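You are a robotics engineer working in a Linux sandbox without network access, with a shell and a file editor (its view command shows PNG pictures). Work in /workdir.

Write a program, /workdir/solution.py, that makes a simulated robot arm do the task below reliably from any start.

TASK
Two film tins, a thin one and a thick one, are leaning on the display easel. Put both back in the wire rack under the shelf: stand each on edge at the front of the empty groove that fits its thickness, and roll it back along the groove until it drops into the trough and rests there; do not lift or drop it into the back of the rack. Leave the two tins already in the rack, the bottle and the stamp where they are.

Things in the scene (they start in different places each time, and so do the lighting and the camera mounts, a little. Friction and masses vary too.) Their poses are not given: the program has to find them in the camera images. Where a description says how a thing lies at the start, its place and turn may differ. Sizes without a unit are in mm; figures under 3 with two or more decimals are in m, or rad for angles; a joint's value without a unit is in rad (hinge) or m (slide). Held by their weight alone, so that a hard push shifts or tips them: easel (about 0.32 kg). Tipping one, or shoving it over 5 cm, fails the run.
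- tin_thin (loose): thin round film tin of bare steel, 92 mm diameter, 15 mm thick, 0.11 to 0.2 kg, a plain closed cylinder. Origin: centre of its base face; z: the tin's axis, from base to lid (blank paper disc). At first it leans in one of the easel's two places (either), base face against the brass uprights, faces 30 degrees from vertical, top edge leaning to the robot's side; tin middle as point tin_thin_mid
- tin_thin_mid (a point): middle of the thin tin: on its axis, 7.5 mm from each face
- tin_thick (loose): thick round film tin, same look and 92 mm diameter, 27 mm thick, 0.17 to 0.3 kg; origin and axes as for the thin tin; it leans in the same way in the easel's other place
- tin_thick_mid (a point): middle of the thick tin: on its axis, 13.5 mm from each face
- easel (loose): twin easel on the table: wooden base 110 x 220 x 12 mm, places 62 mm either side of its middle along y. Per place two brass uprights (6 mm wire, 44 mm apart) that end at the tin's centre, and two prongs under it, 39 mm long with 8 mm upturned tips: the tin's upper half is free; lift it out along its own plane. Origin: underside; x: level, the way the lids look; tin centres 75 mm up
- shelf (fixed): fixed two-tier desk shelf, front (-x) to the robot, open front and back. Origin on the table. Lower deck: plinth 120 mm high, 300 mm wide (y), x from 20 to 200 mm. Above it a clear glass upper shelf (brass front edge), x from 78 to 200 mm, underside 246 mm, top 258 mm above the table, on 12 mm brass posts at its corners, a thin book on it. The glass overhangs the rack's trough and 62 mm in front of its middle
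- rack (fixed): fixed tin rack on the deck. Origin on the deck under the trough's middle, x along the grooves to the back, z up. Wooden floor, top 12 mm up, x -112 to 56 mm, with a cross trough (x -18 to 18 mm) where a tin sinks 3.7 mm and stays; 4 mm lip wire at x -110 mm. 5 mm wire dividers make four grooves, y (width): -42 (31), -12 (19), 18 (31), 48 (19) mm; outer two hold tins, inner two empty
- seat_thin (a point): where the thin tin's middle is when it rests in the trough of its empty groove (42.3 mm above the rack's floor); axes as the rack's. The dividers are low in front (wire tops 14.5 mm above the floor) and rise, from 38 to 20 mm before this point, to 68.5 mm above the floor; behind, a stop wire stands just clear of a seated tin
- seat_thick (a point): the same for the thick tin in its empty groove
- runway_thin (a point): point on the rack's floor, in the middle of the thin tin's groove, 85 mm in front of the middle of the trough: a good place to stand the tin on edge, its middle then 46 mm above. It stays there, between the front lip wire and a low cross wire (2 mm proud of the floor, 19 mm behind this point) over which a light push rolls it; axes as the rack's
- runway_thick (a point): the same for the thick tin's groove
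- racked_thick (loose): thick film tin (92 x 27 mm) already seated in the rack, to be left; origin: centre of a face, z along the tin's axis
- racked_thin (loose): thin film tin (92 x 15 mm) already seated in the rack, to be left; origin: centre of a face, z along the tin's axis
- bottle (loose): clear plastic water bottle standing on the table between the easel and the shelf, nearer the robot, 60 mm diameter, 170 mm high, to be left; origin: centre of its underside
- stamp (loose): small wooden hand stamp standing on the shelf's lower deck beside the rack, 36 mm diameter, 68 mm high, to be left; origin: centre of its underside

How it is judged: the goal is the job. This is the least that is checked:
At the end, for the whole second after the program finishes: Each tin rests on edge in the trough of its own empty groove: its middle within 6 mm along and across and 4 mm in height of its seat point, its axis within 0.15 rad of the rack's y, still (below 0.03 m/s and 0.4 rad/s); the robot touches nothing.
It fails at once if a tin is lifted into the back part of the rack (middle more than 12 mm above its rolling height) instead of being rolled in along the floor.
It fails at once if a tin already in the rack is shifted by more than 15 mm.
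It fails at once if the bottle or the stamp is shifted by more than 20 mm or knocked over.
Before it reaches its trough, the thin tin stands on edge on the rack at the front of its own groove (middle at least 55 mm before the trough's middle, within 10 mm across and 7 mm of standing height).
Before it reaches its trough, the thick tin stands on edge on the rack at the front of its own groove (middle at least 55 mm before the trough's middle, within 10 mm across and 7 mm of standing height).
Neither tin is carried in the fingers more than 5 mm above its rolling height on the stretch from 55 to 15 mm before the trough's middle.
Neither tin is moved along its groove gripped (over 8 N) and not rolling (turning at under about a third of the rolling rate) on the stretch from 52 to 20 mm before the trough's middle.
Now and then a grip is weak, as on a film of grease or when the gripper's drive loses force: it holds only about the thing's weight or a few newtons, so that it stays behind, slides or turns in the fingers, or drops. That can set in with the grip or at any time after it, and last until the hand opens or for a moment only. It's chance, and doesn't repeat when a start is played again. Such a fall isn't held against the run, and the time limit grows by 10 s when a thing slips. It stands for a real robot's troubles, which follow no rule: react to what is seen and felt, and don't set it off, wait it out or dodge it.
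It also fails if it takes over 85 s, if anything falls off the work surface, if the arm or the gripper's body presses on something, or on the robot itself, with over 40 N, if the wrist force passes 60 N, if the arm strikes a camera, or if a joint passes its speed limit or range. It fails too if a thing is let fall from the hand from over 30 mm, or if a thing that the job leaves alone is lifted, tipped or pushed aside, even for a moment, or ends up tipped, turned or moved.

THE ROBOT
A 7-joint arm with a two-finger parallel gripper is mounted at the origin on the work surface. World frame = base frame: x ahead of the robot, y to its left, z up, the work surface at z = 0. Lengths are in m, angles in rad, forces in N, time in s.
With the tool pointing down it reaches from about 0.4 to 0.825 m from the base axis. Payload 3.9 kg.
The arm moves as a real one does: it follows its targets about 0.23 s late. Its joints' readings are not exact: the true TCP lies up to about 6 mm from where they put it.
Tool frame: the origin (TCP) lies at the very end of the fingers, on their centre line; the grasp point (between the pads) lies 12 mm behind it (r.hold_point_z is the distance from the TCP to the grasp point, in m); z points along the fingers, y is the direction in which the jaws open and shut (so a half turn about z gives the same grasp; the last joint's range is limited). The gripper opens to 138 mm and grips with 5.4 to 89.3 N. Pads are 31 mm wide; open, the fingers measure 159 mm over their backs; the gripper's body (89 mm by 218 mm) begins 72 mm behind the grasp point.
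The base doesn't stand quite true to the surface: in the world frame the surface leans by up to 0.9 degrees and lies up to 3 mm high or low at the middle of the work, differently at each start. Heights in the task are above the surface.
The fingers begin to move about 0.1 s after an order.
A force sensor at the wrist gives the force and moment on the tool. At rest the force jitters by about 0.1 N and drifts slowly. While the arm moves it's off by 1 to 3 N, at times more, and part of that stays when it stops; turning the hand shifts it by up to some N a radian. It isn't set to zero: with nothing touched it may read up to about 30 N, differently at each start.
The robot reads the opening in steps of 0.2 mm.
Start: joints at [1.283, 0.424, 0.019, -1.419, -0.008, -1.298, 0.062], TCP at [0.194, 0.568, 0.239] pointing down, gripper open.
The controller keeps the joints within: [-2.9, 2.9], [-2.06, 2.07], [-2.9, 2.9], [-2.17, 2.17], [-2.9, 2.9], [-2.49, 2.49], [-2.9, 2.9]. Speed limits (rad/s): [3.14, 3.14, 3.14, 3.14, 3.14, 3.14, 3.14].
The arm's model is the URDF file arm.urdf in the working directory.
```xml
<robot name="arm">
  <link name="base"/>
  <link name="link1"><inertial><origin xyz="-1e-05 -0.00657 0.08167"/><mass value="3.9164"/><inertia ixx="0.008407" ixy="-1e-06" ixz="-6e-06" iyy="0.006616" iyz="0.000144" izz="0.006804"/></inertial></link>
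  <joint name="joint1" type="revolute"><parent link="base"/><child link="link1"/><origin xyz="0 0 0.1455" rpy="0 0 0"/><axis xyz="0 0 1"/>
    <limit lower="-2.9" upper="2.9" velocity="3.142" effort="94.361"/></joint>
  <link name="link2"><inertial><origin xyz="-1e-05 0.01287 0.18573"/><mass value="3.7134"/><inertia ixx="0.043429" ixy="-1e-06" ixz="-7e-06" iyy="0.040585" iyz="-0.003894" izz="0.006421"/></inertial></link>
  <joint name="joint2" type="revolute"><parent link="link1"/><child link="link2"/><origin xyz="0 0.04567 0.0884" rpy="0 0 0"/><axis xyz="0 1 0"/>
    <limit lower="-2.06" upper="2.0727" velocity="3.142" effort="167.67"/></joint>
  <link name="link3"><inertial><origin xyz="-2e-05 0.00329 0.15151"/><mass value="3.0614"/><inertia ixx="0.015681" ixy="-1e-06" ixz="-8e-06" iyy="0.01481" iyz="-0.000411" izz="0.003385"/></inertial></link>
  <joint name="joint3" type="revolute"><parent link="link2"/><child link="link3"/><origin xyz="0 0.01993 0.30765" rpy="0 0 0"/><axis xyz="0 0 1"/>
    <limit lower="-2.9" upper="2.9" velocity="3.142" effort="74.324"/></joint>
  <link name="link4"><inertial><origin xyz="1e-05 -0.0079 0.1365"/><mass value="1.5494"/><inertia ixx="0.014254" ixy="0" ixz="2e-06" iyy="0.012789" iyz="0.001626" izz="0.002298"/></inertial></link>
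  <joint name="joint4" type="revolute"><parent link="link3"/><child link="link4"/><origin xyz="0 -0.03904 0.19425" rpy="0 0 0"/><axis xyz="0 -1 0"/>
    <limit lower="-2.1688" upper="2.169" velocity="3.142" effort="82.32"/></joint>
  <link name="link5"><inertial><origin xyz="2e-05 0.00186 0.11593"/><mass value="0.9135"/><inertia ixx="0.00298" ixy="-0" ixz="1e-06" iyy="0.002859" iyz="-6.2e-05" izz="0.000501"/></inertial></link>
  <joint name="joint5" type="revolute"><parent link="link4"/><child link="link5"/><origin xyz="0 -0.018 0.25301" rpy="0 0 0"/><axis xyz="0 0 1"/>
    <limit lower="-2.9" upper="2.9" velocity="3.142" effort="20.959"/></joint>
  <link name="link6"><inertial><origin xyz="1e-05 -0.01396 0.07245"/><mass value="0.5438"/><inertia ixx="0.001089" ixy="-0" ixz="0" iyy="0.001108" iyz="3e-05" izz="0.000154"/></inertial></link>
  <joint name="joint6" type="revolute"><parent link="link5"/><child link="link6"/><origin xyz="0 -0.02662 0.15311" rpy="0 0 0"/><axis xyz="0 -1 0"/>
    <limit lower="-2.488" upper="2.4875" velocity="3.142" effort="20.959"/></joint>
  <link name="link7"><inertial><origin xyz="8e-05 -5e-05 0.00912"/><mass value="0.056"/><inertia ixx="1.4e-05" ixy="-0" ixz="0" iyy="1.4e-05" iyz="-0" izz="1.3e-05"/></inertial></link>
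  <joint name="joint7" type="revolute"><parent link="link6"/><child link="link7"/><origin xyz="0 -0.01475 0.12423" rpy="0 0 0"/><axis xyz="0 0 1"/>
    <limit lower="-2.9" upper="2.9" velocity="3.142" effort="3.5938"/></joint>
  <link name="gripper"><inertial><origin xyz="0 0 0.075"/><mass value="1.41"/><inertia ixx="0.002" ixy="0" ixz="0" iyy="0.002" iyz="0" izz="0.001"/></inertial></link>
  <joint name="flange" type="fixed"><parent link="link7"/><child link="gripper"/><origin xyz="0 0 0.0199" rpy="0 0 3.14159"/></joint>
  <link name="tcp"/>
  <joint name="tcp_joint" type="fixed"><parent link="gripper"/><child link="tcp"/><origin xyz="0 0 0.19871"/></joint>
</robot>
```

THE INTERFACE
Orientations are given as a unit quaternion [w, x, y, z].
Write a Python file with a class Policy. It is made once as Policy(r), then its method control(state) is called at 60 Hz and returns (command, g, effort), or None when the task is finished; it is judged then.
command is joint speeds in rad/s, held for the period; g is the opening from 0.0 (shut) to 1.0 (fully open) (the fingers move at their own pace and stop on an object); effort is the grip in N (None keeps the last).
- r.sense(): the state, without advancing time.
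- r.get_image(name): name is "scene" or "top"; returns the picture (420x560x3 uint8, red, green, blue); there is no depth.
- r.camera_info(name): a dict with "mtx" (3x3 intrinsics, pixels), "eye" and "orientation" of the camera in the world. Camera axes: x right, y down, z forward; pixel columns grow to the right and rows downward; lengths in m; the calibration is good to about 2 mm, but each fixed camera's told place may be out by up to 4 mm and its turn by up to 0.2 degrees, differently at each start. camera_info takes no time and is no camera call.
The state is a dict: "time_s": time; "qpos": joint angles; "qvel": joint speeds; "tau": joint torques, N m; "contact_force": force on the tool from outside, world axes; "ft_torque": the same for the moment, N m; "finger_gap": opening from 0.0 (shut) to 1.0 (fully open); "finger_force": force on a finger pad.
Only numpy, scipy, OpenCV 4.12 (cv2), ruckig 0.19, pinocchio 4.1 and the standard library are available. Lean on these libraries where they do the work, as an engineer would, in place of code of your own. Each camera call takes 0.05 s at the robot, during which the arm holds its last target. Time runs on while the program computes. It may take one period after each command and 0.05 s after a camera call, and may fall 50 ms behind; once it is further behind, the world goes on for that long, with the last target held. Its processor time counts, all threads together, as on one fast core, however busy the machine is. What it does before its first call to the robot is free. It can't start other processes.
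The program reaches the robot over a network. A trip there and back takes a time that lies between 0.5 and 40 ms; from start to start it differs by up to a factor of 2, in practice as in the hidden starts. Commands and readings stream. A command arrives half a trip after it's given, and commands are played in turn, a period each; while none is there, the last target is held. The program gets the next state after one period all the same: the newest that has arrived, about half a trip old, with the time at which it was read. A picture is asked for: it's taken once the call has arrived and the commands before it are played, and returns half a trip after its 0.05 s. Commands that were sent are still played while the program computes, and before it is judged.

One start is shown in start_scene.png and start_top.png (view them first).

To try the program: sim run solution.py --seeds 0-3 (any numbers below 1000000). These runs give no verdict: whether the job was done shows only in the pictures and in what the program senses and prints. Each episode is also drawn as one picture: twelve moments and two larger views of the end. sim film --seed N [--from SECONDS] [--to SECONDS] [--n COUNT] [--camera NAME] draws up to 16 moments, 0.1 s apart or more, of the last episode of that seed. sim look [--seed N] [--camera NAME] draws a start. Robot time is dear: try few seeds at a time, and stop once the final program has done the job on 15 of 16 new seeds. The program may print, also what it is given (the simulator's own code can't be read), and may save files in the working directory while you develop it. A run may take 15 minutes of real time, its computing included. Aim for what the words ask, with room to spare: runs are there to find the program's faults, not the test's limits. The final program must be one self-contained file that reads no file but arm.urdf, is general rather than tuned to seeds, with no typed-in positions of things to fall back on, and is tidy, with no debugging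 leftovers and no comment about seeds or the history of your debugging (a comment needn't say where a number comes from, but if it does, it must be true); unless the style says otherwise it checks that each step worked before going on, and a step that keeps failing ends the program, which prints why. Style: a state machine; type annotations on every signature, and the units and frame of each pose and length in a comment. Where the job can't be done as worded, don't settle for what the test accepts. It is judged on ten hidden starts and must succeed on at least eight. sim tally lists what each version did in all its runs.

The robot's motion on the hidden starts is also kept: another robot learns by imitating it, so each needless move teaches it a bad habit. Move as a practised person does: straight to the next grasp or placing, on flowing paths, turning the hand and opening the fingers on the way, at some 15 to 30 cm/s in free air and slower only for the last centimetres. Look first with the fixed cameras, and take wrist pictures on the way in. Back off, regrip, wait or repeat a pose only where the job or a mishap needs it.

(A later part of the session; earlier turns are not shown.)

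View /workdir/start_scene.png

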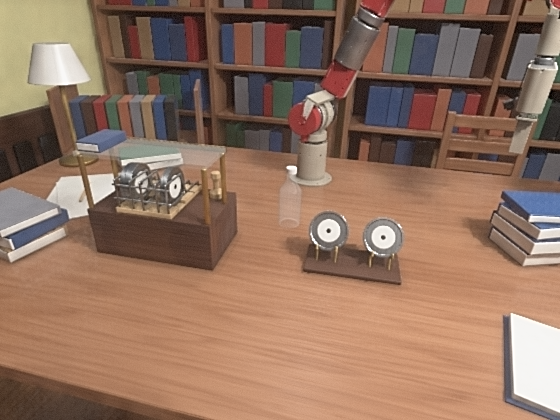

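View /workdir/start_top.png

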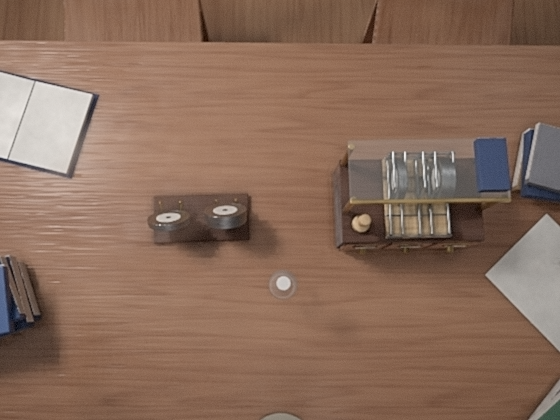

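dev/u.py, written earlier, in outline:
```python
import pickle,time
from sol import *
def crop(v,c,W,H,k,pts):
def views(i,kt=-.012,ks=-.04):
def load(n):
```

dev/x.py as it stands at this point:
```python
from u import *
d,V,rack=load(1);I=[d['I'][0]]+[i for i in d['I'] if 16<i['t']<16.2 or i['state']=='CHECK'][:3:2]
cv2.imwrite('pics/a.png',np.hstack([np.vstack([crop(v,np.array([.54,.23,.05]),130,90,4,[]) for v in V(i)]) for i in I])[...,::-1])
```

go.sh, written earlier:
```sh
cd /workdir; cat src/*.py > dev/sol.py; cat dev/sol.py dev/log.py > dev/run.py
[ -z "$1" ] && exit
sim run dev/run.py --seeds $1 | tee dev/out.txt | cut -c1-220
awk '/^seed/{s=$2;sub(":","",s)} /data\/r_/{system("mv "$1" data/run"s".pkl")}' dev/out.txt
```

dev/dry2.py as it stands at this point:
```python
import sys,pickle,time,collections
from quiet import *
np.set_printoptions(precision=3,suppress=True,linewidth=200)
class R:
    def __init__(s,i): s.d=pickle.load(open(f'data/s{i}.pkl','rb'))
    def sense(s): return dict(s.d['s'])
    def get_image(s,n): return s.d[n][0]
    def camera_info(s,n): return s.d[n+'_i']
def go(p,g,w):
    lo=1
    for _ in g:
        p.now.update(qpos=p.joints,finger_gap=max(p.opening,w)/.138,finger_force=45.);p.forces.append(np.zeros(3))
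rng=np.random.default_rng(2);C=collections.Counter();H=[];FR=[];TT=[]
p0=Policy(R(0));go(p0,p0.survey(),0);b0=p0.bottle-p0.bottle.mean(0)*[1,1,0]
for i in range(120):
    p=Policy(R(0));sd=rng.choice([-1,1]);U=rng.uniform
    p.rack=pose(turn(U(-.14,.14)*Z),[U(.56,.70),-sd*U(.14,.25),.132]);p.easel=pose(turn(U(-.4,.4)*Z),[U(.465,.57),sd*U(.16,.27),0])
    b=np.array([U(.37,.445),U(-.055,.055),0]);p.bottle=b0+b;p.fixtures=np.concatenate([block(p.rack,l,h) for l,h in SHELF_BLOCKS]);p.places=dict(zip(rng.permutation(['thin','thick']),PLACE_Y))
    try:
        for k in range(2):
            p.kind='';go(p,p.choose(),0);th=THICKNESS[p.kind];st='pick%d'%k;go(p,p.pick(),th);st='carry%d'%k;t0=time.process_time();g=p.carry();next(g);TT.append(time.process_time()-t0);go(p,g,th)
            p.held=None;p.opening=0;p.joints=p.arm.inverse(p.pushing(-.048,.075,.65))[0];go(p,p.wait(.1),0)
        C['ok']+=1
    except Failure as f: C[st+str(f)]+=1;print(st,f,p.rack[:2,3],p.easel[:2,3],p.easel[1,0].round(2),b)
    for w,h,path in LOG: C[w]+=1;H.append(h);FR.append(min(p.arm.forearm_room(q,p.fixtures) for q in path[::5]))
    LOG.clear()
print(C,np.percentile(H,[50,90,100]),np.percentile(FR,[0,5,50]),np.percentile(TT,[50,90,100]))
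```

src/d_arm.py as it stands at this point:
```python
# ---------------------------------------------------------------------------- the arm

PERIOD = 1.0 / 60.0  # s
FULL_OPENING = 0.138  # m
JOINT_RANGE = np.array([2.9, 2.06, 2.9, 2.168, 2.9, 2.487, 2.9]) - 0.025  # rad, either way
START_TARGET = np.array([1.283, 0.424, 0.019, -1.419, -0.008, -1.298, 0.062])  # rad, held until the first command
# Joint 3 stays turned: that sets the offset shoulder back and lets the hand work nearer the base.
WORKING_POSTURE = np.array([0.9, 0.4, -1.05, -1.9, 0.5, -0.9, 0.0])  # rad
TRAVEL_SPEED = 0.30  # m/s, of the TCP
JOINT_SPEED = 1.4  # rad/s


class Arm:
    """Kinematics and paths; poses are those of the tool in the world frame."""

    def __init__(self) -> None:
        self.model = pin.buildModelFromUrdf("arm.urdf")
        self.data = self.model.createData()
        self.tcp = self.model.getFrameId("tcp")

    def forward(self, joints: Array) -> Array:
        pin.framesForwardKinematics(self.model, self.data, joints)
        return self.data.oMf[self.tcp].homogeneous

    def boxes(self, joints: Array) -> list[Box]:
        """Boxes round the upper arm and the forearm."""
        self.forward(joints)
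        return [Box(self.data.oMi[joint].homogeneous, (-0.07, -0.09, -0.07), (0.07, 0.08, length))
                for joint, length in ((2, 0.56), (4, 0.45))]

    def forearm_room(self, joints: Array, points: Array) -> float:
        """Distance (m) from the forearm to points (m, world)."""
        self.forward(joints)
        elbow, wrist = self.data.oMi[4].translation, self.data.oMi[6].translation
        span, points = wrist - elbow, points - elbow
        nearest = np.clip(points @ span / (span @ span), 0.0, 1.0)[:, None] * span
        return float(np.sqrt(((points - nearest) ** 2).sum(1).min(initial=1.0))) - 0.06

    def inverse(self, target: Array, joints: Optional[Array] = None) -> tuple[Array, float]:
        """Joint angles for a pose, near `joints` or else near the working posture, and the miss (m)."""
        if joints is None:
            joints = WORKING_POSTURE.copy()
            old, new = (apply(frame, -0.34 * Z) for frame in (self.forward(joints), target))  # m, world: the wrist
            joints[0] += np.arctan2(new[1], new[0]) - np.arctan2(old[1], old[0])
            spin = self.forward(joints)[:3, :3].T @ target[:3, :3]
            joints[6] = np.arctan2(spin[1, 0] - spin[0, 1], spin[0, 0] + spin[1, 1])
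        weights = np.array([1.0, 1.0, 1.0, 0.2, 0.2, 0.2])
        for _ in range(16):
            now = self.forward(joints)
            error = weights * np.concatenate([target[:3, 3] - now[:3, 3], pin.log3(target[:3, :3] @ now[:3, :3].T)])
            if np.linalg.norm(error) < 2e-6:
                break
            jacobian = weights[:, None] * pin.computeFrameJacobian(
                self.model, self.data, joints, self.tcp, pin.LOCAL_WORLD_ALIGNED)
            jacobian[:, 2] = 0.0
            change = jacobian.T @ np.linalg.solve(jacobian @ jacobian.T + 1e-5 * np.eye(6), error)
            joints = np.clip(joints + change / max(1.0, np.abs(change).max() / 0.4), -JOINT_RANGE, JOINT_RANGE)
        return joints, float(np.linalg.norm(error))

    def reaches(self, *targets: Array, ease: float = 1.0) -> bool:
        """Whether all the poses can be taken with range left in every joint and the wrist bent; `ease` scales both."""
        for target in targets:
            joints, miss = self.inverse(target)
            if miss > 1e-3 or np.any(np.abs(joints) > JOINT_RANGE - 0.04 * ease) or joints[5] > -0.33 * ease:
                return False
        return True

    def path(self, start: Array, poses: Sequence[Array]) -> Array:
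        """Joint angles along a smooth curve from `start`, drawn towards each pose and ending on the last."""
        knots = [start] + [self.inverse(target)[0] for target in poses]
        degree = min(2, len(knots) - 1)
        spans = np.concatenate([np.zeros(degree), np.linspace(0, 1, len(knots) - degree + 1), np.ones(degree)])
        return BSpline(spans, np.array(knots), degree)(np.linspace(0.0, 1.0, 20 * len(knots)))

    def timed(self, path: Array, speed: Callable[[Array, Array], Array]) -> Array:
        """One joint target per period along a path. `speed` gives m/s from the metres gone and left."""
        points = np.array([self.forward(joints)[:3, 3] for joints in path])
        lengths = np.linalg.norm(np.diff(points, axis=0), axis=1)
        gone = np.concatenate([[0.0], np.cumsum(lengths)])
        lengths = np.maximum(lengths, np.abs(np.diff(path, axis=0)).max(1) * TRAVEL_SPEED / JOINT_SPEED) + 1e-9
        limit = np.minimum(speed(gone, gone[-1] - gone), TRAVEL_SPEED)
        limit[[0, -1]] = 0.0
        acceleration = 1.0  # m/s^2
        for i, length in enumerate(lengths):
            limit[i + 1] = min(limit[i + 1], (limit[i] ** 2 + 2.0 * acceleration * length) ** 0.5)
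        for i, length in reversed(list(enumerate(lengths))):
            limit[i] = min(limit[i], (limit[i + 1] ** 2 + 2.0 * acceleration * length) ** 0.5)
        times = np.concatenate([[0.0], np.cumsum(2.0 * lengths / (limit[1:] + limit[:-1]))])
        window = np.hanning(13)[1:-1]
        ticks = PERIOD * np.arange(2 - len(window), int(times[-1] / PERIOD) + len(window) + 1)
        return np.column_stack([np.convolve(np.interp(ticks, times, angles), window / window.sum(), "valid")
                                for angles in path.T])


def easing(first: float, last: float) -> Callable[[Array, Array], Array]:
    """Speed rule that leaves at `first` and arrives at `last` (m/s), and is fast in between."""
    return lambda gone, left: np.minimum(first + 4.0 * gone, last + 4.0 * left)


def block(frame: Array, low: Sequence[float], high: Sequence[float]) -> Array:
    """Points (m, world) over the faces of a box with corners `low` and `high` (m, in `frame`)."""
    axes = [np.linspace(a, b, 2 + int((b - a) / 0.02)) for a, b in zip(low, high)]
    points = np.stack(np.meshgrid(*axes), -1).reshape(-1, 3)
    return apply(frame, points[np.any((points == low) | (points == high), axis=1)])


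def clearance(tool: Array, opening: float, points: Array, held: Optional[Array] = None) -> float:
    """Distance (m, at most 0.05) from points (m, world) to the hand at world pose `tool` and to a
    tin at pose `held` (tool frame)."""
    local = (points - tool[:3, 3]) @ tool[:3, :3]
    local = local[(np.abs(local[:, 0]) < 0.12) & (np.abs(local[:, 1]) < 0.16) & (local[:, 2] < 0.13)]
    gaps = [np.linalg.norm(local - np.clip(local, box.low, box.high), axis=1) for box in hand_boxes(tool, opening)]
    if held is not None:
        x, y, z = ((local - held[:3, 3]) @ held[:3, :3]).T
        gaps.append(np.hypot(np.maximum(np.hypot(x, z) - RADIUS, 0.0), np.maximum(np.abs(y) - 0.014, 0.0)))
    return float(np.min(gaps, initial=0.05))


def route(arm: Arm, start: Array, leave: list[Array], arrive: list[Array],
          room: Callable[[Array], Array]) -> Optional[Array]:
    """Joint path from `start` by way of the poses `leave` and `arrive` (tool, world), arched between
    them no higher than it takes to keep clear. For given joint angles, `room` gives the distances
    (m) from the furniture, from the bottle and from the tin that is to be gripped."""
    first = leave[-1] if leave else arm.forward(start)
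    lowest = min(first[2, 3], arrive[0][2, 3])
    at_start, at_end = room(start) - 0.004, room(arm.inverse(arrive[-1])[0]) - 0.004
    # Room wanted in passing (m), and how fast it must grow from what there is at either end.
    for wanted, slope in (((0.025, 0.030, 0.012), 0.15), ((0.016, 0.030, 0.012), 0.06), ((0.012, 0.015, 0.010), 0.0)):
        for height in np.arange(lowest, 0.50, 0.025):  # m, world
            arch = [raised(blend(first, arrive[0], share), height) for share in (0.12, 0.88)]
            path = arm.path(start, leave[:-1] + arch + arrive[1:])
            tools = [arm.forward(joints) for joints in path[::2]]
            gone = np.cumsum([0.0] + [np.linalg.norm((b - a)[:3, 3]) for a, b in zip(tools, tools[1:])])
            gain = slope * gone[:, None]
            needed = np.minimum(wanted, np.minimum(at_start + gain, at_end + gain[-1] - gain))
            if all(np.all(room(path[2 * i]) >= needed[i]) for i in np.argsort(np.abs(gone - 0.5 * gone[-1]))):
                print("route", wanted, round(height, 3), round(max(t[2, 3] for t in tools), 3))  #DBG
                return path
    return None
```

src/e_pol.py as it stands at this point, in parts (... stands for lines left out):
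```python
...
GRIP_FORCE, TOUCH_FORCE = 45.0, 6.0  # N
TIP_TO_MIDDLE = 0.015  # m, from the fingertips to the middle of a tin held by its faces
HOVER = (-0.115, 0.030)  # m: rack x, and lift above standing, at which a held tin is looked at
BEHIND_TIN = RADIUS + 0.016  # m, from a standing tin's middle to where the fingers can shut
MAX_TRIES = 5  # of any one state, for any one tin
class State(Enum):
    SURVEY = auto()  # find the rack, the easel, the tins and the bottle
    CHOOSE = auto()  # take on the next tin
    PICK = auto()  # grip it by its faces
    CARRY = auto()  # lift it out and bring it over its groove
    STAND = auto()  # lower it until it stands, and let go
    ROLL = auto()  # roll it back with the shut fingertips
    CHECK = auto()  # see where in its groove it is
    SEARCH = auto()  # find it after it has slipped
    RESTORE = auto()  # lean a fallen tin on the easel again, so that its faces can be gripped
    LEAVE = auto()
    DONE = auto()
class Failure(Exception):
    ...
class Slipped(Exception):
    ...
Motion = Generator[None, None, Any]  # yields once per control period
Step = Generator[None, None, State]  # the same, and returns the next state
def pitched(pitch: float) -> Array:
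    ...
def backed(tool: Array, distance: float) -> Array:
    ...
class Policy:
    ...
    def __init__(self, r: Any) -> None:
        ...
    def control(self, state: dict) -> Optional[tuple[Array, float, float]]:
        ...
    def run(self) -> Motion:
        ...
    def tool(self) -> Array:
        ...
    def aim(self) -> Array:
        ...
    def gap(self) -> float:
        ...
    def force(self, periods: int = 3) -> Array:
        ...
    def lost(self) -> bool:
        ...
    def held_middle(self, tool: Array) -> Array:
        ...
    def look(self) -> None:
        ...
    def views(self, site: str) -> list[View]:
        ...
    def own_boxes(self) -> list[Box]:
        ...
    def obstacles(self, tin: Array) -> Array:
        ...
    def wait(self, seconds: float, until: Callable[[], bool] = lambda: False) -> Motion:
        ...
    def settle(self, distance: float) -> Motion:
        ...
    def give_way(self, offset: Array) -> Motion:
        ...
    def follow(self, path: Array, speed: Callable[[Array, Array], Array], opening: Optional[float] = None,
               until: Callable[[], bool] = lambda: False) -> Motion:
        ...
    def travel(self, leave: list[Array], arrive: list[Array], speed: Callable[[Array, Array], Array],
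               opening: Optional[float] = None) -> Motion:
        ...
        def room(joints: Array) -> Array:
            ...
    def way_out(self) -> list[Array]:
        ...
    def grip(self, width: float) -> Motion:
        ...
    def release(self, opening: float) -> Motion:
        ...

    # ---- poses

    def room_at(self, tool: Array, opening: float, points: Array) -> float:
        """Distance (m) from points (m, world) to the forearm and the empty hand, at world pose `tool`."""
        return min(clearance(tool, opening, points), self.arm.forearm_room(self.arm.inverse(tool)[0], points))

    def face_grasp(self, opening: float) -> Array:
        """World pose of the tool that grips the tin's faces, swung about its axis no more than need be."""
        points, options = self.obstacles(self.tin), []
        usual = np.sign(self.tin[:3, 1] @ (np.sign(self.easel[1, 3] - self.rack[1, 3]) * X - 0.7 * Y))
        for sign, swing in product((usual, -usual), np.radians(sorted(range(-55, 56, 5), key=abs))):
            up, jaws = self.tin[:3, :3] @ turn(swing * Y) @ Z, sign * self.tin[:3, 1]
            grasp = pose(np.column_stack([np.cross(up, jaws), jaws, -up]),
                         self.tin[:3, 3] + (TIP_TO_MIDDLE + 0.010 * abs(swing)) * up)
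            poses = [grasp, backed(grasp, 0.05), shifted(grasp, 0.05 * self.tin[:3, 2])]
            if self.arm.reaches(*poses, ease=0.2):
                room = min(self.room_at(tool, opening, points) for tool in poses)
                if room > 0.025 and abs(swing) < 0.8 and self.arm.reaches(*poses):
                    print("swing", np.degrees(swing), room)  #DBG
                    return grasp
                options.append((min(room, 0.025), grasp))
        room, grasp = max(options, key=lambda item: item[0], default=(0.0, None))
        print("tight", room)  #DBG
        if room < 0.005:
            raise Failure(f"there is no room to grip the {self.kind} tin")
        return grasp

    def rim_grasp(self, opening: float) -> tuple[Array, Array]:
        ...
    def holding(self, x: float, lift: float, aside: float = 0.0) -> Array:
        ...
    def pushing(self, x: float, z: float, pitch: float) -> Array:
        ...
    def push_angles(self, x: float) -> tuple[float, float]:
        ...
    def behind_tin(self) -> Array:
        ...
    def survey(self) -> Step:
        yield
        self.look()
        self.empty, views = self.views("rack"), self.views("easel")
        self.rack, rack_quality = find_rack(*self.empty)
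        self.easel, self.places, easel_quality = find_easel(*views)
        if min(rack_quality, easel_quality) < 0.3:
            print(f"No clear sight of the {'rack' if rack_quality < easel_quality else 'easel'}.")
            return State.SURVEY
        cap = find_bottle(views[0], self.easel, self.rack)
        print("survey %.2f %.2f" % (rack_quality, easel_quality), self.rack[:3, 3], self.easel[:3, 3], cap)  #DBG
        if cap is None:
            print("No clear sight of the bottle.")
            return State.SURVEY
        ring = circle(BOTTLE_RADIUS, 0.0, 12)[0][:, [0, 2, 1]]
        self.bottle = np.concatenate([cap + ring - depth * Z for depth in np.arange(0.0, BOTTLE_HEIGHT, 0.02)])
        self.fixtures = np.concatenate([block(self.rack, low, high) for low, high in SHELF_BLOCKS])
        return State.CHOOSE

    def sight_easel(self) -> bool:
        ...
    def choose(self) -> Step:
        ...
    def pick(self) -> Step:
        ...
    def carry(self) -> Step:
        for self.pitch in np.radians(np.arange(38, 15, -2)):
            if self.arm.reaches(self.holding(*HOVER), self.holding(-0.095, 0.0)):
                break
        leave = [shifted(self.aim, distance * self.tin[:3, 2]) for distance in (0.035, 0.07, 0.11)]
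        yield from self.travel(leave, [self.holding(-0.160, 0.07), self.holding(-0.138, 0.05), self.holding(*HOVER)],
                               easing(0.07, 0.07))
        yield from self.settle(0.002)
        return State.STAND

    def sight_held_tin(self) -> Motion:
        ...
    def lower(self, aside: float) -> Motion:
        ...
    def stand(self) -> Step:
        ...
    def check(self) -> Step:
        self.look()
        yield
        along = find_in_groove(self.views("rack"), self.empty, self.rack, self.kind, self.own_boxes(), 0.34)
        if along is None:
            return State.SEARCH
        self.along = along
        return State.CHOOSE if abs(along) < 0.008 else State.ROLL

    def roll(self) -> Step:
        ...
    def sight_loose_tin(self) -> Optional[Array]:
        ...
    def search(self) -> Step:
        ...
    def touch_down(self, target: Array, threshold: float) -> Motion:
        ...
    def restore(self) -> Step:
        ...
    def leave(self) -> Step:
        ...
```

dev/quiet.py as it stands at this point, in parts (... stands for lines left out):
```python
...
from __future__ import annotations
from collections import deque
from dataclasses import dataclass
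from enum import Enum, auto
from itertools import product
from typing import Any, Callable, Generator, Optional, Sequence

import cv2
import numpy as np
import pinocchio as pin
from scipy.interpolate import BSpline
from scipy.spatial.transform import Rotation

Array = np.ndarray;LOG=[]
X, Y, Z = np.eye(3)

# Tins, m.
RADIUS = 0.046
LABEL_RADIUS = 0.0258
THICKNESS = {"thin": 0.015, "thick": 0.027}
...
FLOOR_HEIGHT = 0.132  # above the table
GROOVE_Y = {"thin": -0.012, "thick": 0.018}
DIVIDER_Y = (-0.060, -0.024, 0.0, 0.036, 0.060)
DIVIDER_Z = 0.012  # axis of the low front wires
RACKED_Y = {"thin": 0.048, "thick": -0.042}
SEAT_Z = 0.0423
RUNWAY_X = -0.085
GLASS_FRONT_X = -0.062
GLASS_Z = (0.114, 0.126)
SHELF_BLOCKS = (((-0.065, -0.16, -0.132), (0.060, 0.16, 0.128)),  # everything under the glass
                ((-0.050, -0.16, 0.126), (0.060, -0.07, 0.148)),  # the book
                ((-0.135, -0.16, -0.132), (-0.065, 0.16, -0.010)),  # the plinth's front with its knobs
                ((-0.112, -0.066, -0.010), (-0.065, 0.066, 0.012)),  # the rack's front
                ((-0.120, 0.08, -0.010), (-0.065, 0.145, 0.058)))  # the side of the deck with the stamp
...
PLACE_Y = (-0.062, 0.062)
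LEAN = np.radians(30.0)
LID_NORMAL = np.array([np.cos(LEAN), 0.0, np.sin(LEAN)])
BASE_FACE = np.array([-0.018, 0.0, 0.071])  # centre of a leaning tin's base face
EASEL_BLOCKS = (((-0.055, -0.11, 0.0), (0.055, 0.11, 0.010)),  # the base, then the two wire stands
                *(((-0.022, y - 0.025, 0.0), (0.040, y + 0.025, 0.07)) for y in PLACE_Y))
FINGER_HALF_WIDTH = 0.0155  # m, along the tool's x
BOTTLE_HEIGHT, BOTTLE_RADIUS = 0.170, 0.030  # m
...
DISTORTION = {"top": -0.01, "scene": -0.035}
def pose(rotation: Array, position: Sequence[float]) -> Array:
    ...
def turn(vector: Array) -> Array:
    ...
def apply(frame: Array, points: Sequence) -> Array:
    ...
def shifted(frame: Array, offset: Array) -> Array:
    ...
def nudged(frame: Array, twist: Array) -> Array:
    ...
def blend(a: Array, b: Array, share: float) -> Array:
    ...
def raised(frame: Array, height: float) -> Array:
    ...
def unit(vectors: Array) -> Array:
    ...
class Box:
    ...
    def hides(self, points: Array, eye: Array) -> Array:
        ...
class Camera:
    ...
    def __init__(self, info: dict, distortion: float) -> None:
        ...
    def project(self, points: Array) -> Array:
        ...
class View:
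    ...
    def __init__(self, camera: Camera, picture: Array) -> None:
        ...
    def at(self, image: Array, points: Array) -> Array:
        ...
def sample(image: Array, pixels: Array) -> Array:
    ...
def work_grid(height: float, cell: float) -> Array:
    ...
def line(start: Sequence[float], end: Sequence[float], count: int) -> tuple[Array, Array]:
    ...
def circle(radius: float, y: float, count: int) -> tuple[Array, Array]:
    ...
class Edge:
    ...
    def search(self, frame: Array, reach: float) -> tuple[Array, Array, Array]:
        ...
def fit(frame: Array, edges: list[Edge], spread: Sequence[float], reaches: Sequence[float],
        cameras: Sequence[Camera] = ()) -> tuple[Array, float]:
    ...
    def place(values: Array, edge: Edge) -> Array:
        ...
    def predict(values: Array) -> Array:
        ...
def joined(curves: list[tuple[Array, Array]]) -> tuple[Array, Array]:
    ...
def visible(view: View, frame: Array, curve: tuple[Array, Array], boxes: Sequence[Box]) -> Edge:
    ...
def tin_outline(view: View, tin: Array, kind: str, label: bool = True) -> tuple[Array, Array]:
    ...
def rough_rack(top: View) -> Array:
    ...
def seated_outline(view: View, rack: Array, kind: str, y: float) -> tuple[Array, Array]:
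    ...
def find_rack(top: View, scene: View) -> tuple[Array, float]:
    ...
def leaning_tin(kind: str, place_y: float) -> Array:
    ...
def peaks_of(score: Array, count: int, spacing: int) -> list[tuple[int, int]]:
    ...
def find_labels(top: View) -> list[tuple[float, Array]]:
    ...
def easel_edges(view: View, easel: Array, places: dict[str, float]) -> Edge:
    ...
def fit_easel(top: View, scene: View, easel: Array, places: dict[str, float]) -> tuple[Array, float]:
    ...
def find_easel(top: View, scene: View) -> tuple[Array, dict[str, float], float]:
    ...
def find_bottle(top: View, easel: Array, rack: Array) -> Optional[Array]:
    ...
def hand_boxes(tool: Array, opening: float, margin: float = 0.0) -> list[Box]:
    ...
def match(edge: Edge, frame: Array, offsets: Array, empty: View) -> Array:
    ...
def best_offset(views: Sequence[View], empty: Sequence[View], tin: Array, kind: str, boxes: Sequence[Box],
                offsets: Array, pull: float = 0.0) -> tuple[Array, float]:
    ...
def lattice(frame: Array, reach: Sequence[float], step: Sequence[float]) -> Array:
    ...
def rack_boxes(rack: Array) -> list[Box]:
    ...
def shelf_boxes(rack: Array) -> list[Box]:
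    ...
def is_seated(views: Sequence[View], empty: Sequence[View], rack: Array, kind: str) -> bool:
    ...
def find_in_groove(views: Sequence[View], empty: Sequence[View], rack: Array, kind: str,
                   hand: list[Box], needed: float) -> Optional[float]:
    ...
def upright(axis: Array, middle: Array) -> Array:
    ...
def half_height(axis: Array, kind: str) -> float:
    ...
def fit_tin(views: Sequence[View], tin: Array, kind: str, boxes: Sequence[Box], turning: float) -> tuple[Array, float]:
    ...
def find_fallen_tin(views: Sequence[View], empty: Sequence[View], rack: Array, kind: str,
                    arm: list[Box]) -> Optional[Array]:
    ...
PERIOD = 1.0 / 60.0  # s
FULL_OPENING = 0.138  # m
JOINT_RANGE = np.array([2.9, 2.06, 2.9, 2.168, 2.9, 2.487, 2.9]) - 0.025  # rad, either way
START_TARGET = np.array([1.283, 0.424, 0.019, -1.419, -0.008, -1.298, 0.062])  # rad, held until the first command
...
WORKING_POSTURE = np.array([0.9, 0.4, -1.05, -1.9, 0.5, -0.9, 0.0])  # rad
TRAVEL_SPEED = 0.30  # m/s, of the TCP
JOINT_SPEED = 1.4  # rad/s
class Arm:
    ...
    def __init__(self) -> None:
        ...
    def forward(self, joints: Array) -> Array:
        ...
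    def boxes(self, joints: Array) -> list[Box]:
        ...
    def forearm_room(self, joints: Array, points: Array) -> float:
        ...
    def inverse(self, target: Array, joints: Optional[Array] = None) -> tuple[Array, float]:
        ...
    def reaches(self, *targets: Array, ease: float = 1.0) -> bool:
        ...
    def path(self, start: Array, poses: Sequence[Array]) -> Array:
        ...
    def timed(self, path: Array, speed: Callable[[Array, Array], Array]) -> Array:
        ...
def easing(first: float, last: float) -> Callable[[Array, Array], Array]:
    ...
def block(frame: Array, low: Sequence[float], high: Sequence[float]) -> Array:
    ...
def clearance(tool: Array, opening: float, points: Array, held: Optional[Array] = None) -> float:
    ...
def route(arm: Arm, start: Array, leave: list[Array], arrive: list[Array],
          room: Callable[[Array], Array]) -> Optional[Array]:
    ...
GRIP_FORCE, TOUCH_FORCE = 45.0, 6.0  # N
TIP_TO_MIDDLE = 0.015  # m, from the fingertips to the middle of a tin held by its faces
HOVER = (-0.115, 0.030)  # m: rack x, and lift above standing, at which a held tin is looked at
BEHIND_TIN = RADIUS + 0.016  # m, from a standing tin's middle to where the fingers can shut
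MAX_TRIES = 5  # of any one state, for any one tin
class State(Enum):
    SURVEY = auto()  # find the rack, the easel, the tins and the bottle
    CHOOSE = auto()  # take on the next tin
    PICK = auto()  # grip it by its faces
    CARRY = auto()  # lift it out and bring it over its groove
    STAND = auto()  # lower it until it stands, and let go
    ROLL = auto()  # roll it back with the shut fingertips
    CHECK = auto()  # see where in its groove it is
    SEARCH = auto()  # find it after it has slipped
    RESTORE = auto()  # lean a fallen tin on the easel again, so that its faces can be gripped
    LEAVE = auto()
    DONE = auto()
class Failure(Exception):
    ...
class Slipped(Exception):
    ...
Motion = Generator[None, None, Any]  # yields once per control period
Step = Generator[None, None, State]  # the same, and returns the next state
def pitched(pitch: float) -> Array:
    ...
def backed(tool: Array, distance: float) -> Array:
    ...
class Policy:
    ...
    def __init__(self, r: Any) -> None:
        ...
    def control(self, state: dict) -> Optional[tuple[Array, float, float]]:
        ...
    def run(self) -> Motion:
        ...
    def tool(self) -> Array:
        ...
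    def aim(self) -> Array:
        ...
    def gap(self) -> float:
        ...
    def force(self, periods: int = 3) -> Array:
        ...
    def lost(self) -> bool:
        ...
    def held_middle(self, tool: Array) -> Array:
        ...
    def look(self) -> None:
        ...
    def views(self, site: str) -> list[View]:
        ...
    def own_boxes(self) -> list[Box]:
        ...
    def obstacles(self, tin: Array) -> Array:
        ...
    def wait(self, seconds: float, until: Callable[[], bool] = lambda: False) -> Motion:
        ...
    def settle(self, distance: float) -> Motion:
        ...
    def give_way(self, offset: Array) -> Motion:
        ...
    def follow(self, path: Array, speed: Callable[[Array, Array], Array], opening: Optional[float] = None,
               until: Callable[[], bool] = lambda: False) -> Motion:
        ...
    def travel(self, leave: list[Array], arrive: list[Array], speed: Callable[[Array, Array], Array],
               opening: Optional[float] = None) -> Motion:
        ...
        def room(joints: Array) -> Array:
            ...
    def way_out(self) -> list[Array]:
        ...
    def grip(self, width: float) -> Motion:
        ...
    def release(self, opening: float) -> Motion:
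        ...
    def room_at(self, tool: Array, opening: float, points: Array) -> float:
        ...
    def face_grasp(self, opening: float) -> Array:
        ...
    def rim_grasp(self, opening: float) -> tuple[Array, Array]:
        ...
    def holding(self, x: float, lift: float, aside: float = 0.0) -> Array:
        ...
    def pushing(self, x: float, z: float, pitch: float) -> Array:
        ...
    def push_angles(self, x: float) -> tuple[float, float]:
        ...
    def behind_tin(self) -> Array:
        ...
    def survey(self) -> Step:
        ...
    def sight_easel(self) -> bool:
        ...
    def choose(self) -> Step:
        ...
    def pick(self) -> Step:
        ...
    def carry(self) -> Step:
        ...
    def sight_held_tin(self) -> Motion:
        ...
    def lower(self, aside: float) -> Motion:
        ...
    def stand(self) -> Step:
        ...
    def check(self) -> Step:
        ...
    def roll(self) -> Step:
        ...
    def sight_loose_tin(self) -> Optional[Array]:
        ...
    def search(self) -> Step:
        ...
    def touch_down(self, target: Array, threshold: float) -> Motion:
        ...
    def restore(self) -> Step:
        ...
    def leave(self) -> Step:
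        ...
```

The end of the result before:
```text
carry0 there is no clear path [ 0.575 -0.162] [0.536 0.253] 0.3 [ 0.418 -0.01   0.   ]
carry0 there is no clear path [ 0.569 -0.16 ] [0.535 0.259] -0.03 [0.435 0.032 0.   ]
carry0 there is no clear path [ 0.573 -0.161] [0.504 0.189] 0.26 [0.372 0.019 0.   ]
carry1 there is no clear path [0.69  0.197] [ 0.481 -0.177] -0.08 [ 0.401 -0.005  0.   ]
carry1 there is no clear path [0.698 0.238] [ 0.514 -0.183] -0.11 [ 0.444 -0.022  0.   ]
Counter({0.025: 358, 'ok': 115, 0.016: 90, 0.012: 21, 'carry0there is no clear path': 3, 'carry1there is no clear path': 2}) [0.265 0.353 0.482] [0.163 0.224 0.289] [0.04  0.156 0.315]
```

```bash
cd /workdir; sed -i 's/^            if all(np.all(room(path.*/            if wanted[0]<.013: M=np.array([room(t) for t in path[::2]]);k=np.unravel_index((M-needed).argmin(),M.shape);DB.append((round(height,2),k[1],round(gone[k[0]],3),round(gone[-1]-gone[k[0]],3),round(M[k],3),round(at_start[k[1]],3),round(at_end[k[1]],3)))\n&/; s/;LOG=\[\]/&;DB=[]/' dev/quiet.py
sed -i 's/round(2),b)/round(2),b);print(np.array(DB[-13::3]))/; s/    LOG.clear()/    LOG.clear();DB.clear()/' dev/dry2.py; OMP_NUM_THREADS=1 python3 dev/dry2.py
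```

```text
carry0 there is no clear path [ 0.575 -0.162] [0.536 0.253] 0.3 [ 0.418 -0.01   0.   ]
[[0.18  0.    0.394 0.351 0.    0.028 0.   ]
 [0.26  0.    0.441 0.344 0.    0.028 0.   ]
 [0.33  0.    0.638 0.152 0.    0.028 0.   ]
 [0.41  0.    0.896 0.11  0.    0.028 0.   ]
 [0.48  0.    1.004 0.09  0.    0.028 0.   ]]
carry0 there is no clear path [ 0.569 -0.16 ] [0.535 0.259] -0.03 [0.435 0.032 0.   ]
[[0.18  0.    0.393 0.254 0.    0.028 0.   ]
 [0.26  0.    0.448 0.23  0.    0.028 0.   ]
 [0.33  0.    0.665 0.13  0.    0.028 0.   ]
 [0.41  0.    0.855 0.079 0.    0.028 0.   ]
 [0.48  0.    0.983 0.084 0.    0.028 0.   ]]
carry0 there is no clear path [ 0.573 -0.161] [0.504 0.189] 0.26 [0.372 0.019 0.   ]
[[0.19  0.    0.365 0.324 0.    0.028 0.   ]
 [0.26  0.    0.727 0.11  0.    0.028 0.   ]
 [0.34  0.    0.725 0.12  0.    0.028 0.   ]
 [0.41  0.    0.733 0.102 0.    0.028 0.   ]
 [0.49  0.    0.91  0.092 0.    0.028 0.   ]]
carry1 there is no clear path [0.69  0.197] [ 0.481 -0.177] -0.08 [ 0.401 -0.005  0.   ]
[[0.19  1.    0.118 0.346 0.    0.046 0.046]
 [0.26  1.    0.134 0.351 0.003 0.046 0.046]
 [0.34  1.    0.118 0.478 0.    0.046 0.046]
 [0.41  1.    0.134 0.582 0.003 0.046 0.046]
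 [0.49  1.    0.126 0.721 0.015 0.046 0.046]]
carry1 there is no clear path [0.698 0.238] [ 0.514 -0.183] -0.11 [ 0.444 -0.022  0.   ]
[[0.18  1.    0.098 0.393 0.    0.025 0.046]
 [0.26  1.    0.098 0.429 0.    0.025 0.046]
 [0.33  1.    0.094 0.566 0.    0.025 0.046]
 [0.41  1.    0.105 0.642 0.    0.025 0.046]
 [0.48  1.    0.106 0.798 0.    0.025 0.046]]
Counter({0.025: 358, 'ok': 115, 0.016: 90, 0.012: 21, 'carry0there is no clear path': 3, 'carry1there is no clear path': 2}) [0.265 0.353 0.482] [0.163 0.224 0.289] [0.029 0.119 0.39 ]
```

```bash
cd /workdir; cat > dev/x.py <<'E'
from u import *
a=Arm()
for w in(-.14,0,.14):
  R=pose(turn(w*Z),[.57,-.16,.132])
  for p in(38,30,22,16): print(w,p,*a.inverse(backed(R@pose(pitched(np.radians(p)),(-.115,.018,.076)),.015)),*a.inverse(backed(R@pose(pitched(np.radians(p)),(-.16,.018,.116)),.015)))
E
python3 dev/x.py
```

```text
-0.14 38 [ 1.1511 -0.329  -1.05   -2.143  -0.9664 -0.4742  0.9385] 0.13864524069907436 [ 1.3948 -0.688  -1.05   -2.143  -1.5289 -0.8458  1.5099] 0.19805524592322726
-0.14 30 [ 0.8922  0.0402 -1.05   -2.1178  0.0841 -0.4813 -0.0723] 1.9605697965610768e-06 [ 1.1731 -0.3417 -1.05   -2.143  -0.9213 -0.6167  0.9337] 0.11286044188647296
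-0.14 22 [ 0.7594  0.195  -1.05   -1.9709  0.3249 -0.7104 -0.3183] 5.689921092498559e-07 [ 1.2905 -0.3598 -1.05   -2.0608 -0.551  -0.9522  0.6087] 0.0024646618559183014
-0.14 16 [ 0.6781  0.2976 -1.05   -1.8721  0.4033 -0.873  -0.3998] 7.199359922264743e-09 [ 0.8996  0.0266 -1.05   -1.922   0.0312 -0.9273 -0.0223] 4.5556316376784345e-08
0 38 [ 0.7224  0.003  -1.05   -2.143   0.5527 -0.3912 -0.7783] 0.016955218572358446 [ 1.1324 -0.6082 -1.05   -2.143  -1.4818 -0.5781  1.1298] 0.2084368505177169
0 30 [ 0.6865  0.1053 -1.05   -2.0563  0.4822 -0.582  -0.6834] 1.0978647631668446e-08 [ 0.9167 -0.2118 -1.05   -2.1221 -0.431  -0.4535  0.2467] 0.08783300141984461
0 22 [ 0.6283  0.2243 -1.05   -1.9401  0.4828 -0.7772 -0.6704] 4.444938912543361e-08 [ 0.9095 -0.1224 -1.05   -1.9974 -0.0643 -0.8258 -0.1232] 7.904092270588977e-07
0 16 [ 0.5827  0.3145 -1.05   -1.8526  0.4878 -0.9179 -0.6695] 3.4271811677316067e-09 [ 0.7442  0.0745 -1.05   -1.8913  0.1785 -0.9518 -0.3806] 1.378529551930769e-06
0.14 38 [ 0.4139  0.154  -1.05   -2.0787  0.9746 -0.6953 -1.4237] 8.564253722860156e-08 [ 0.6569 -0.1854 -1.05   -2.1021  0.4022 -0.5674 -0.861 ] 0.022019572154887184
0.14 30 [ 0.4755  0.1978 -1.05   -1.9917  0.7483 -0.757  -1.152 ] 1.0173687082918942e-08 [ 0.72   -0.1407 -1.05   -2.0339  0.1793 -0.7194 -0.6022] 3.0514164505080305e-07
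0.14 22 [ 0.4872  0.2779 -1.05   -1.8959  0.6261 -0.8784 -1.0018] 1.261294389755096e-07 [ 0.6187  0.0427 -1.05   -1.9213  0.3088 -0.8924 -0.7224] 1.3397514960139683e-08
0.14 16 [ 0.4788  0.3495 -1.05   -1.8202  0.5739 -0.9831 -0.9364] 1.9095683901563545e-08 [ 0.5704  0.1526 -1.05   -1.8436  0.342  -1.0117 -0.7513] 6.731538800922022e-07
```

```bash
cd /workdir; python3 - <<'E'
s=open('src/d_arm.py').read()
s=s.replace("[0.9, 0.4, -1.05, -1.9, 0.5, -0.9, 0.0]","[0.5, 0.4, -0.6, -1.8, 0.3, -0.9, 0.0]")
s=s.replace('''getFrameId("tcp")
''','''getFrameId("tcp")
        self.extra_turn = 0.0  # rad, added to joint 3 as the hand goes over to the robot's left
''')
s=s.replace("            joints = WORKING_POSTURE.copy()\n","            joints = WORKING_POSTURE.copy()\n            joints[2] += np.interp(target[1, 3], (-0.12, 0.12), (0.0, self.extra_turn))\n")
s=s.replace('''and the miss (m)."""''','''and the miss (m).

        Joint 3 is left alone. Where the elbow can't fold far enough, the hand's tilt gives way.
        """''')
s=s.replace("0.2, 0.2, 0.2]","0.08, 0.08, 0.08]").replace("< 2e-6","< 3e-6").replace("miss > 1e-3","miss > 3e-4")
s=s.replace('''            jacobian[:, 2] = 0.0
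            change = jacobian.T @ np.linalg.solve(jacobian @ jacobian.T + 1e-5 * np.eye(6), error)
''','''            for locked in (2, 3):
                jacobian[:, locked] = 0.0
                damping = 2e-6 + 0.02 * (error @ error)
                change = jacobian.T @ np.linalg.solve(jacobian @ jacobian.T + damping * np.eye(6), error)
                if joints[3] > -JOINT_RANGE[3] or change[3] >= 0.0:
                    break
''')
s=s.replace("# Room wanted in passing (m), and how fast it must grow from what there is at either end.","# Room wanted in passing (m), how fast it must grow from that at either end, and the arch's lean.")
s=s.replace("for wanted, slope in (((0.025, 0.030, 0.012), 0.15), ((0.016, 0.030, 0.012), 0.06), ((0.012, 0.015, 0.010), 0.0)):","for wanted, slope, lean in (((0.020, 0.030, 0.012), 0.12, 0.12), ((0.016, 0.025, 0.012), 0.06, 0.03),\n                                ((0.012, 0.015, 0.010), 0.0, 0.0)):").replace("for share in (0.12, 0.88)","for share in (lean, 1.0 - lean)").replace("np.arange(lowest, 0.50, 0.025)","np.arange(min(lowest, 0.36), 0.42, 0.025)")
open('src/d_arm.py','w').write(s)
s=open('src/e_pol.py').read()
s=s.replace("        leave = [shifted(self.aim, distance * self.tin[:3, 2]) for distance in (0.035, 0.07, 0.11)]\n        yield from self.travel(leave, [self.holding(-0.160, 0.07), self.holding(-0.138, 0.05), self.holding(*HOVER)],\n                               easing(0.07, 0.07))",
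"        arrive = [self.holding(-0.160, 0.07), self.holding(-0.138, 0.05), self.holding(*HOVER)]\n        yield from self.travel(self.lifting(self.aim), arrive, easing(0.07, 0.07))")
s=s.replace("    def face_grasp(",'''    def lifting(self, grasp: Array) -> list[Array]:
        """World poses from `grasp` that lift the tin along its own plane until it is free, and then straight up."""
        up = self.tin[:3, 2]
        return [shifted(grasp, offset) for offset in (0.03 * up, 0.065 * up, 0.07 * up + 0.04 * Z)]

    def face_grasp(''')
s=s.replace("for tool in poses)\n                if room > 0.025","for tool in poses + self.lifting(grasp))\n                if room > 0.025")
s=s.replace("        return State.CHOOSE\n\n    def sight_easel","        self.arm.extra_turn = -0.4 if self.easel[1, 3] > 0.0 else 0.0  # keeps the wrist bent at an easel on the left\n        return State.CHOOSE\n\n    def sight_easel")
open('src/e_pol.py','w').write(s)
E
sh dev/go.sh; grep -v '#DBG' dev/sol.py | sed 's/^                return path/                LOG.append((wanted[0],max(t[2,3] for t in tools),path));return path/; s/^Array = np.ndarray/&;LOG=[]/' > dev/quiet.py
sed -i 's/^            if all(np.all(room(path.*/            if wanted[0]<.013: M=np.array([room(t) for t in path[::2]]);k=np.unravel_index((M-needed).argmin(),M.shape);DB.append((round(height,2),k[1],round(gone[k[0]],3),round(gone[-1]-gone[k[0]],3),round(M[k],3),round(at_start[k[1]],3),round(at_end[k[1]],3)))\n&/; s/;LOG=\[\]/&;DB=[]/' dev/quiet.py
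sed -i 's/;U=rng.uniform/&;p.arm.extra_turn=-.4*(sd>0)/; s/range(120)/range(250)/' dev/dry2.py; OMP_NUM_THREADS=1 python3 dev/dry2.py
```

```text
carry1 there is no clear path [0.654 0.184] [ 0.491 -0.163] 0.26 [ 0.396 -0.05   0.   ]
[[0.19  1.    0.053 0.469 0.    0.009 0.046]
 [0.27  1.    0.054 0.494 0.    0.009 0.046]
 [0.34  1.    0.054 0.562 0.    0.009 0.046]
 [0.42  1.    0.055 0.664 0.    0.009 0.046]]
Counter({0.02: 913, 'ok': 249, 0.016: 75, 0.012: 11, 'carry1there is no clear path': 1}) [0.259 0.324 0.388] [0.117 0.226 0.296] [0.041 0.058 0.342]
```

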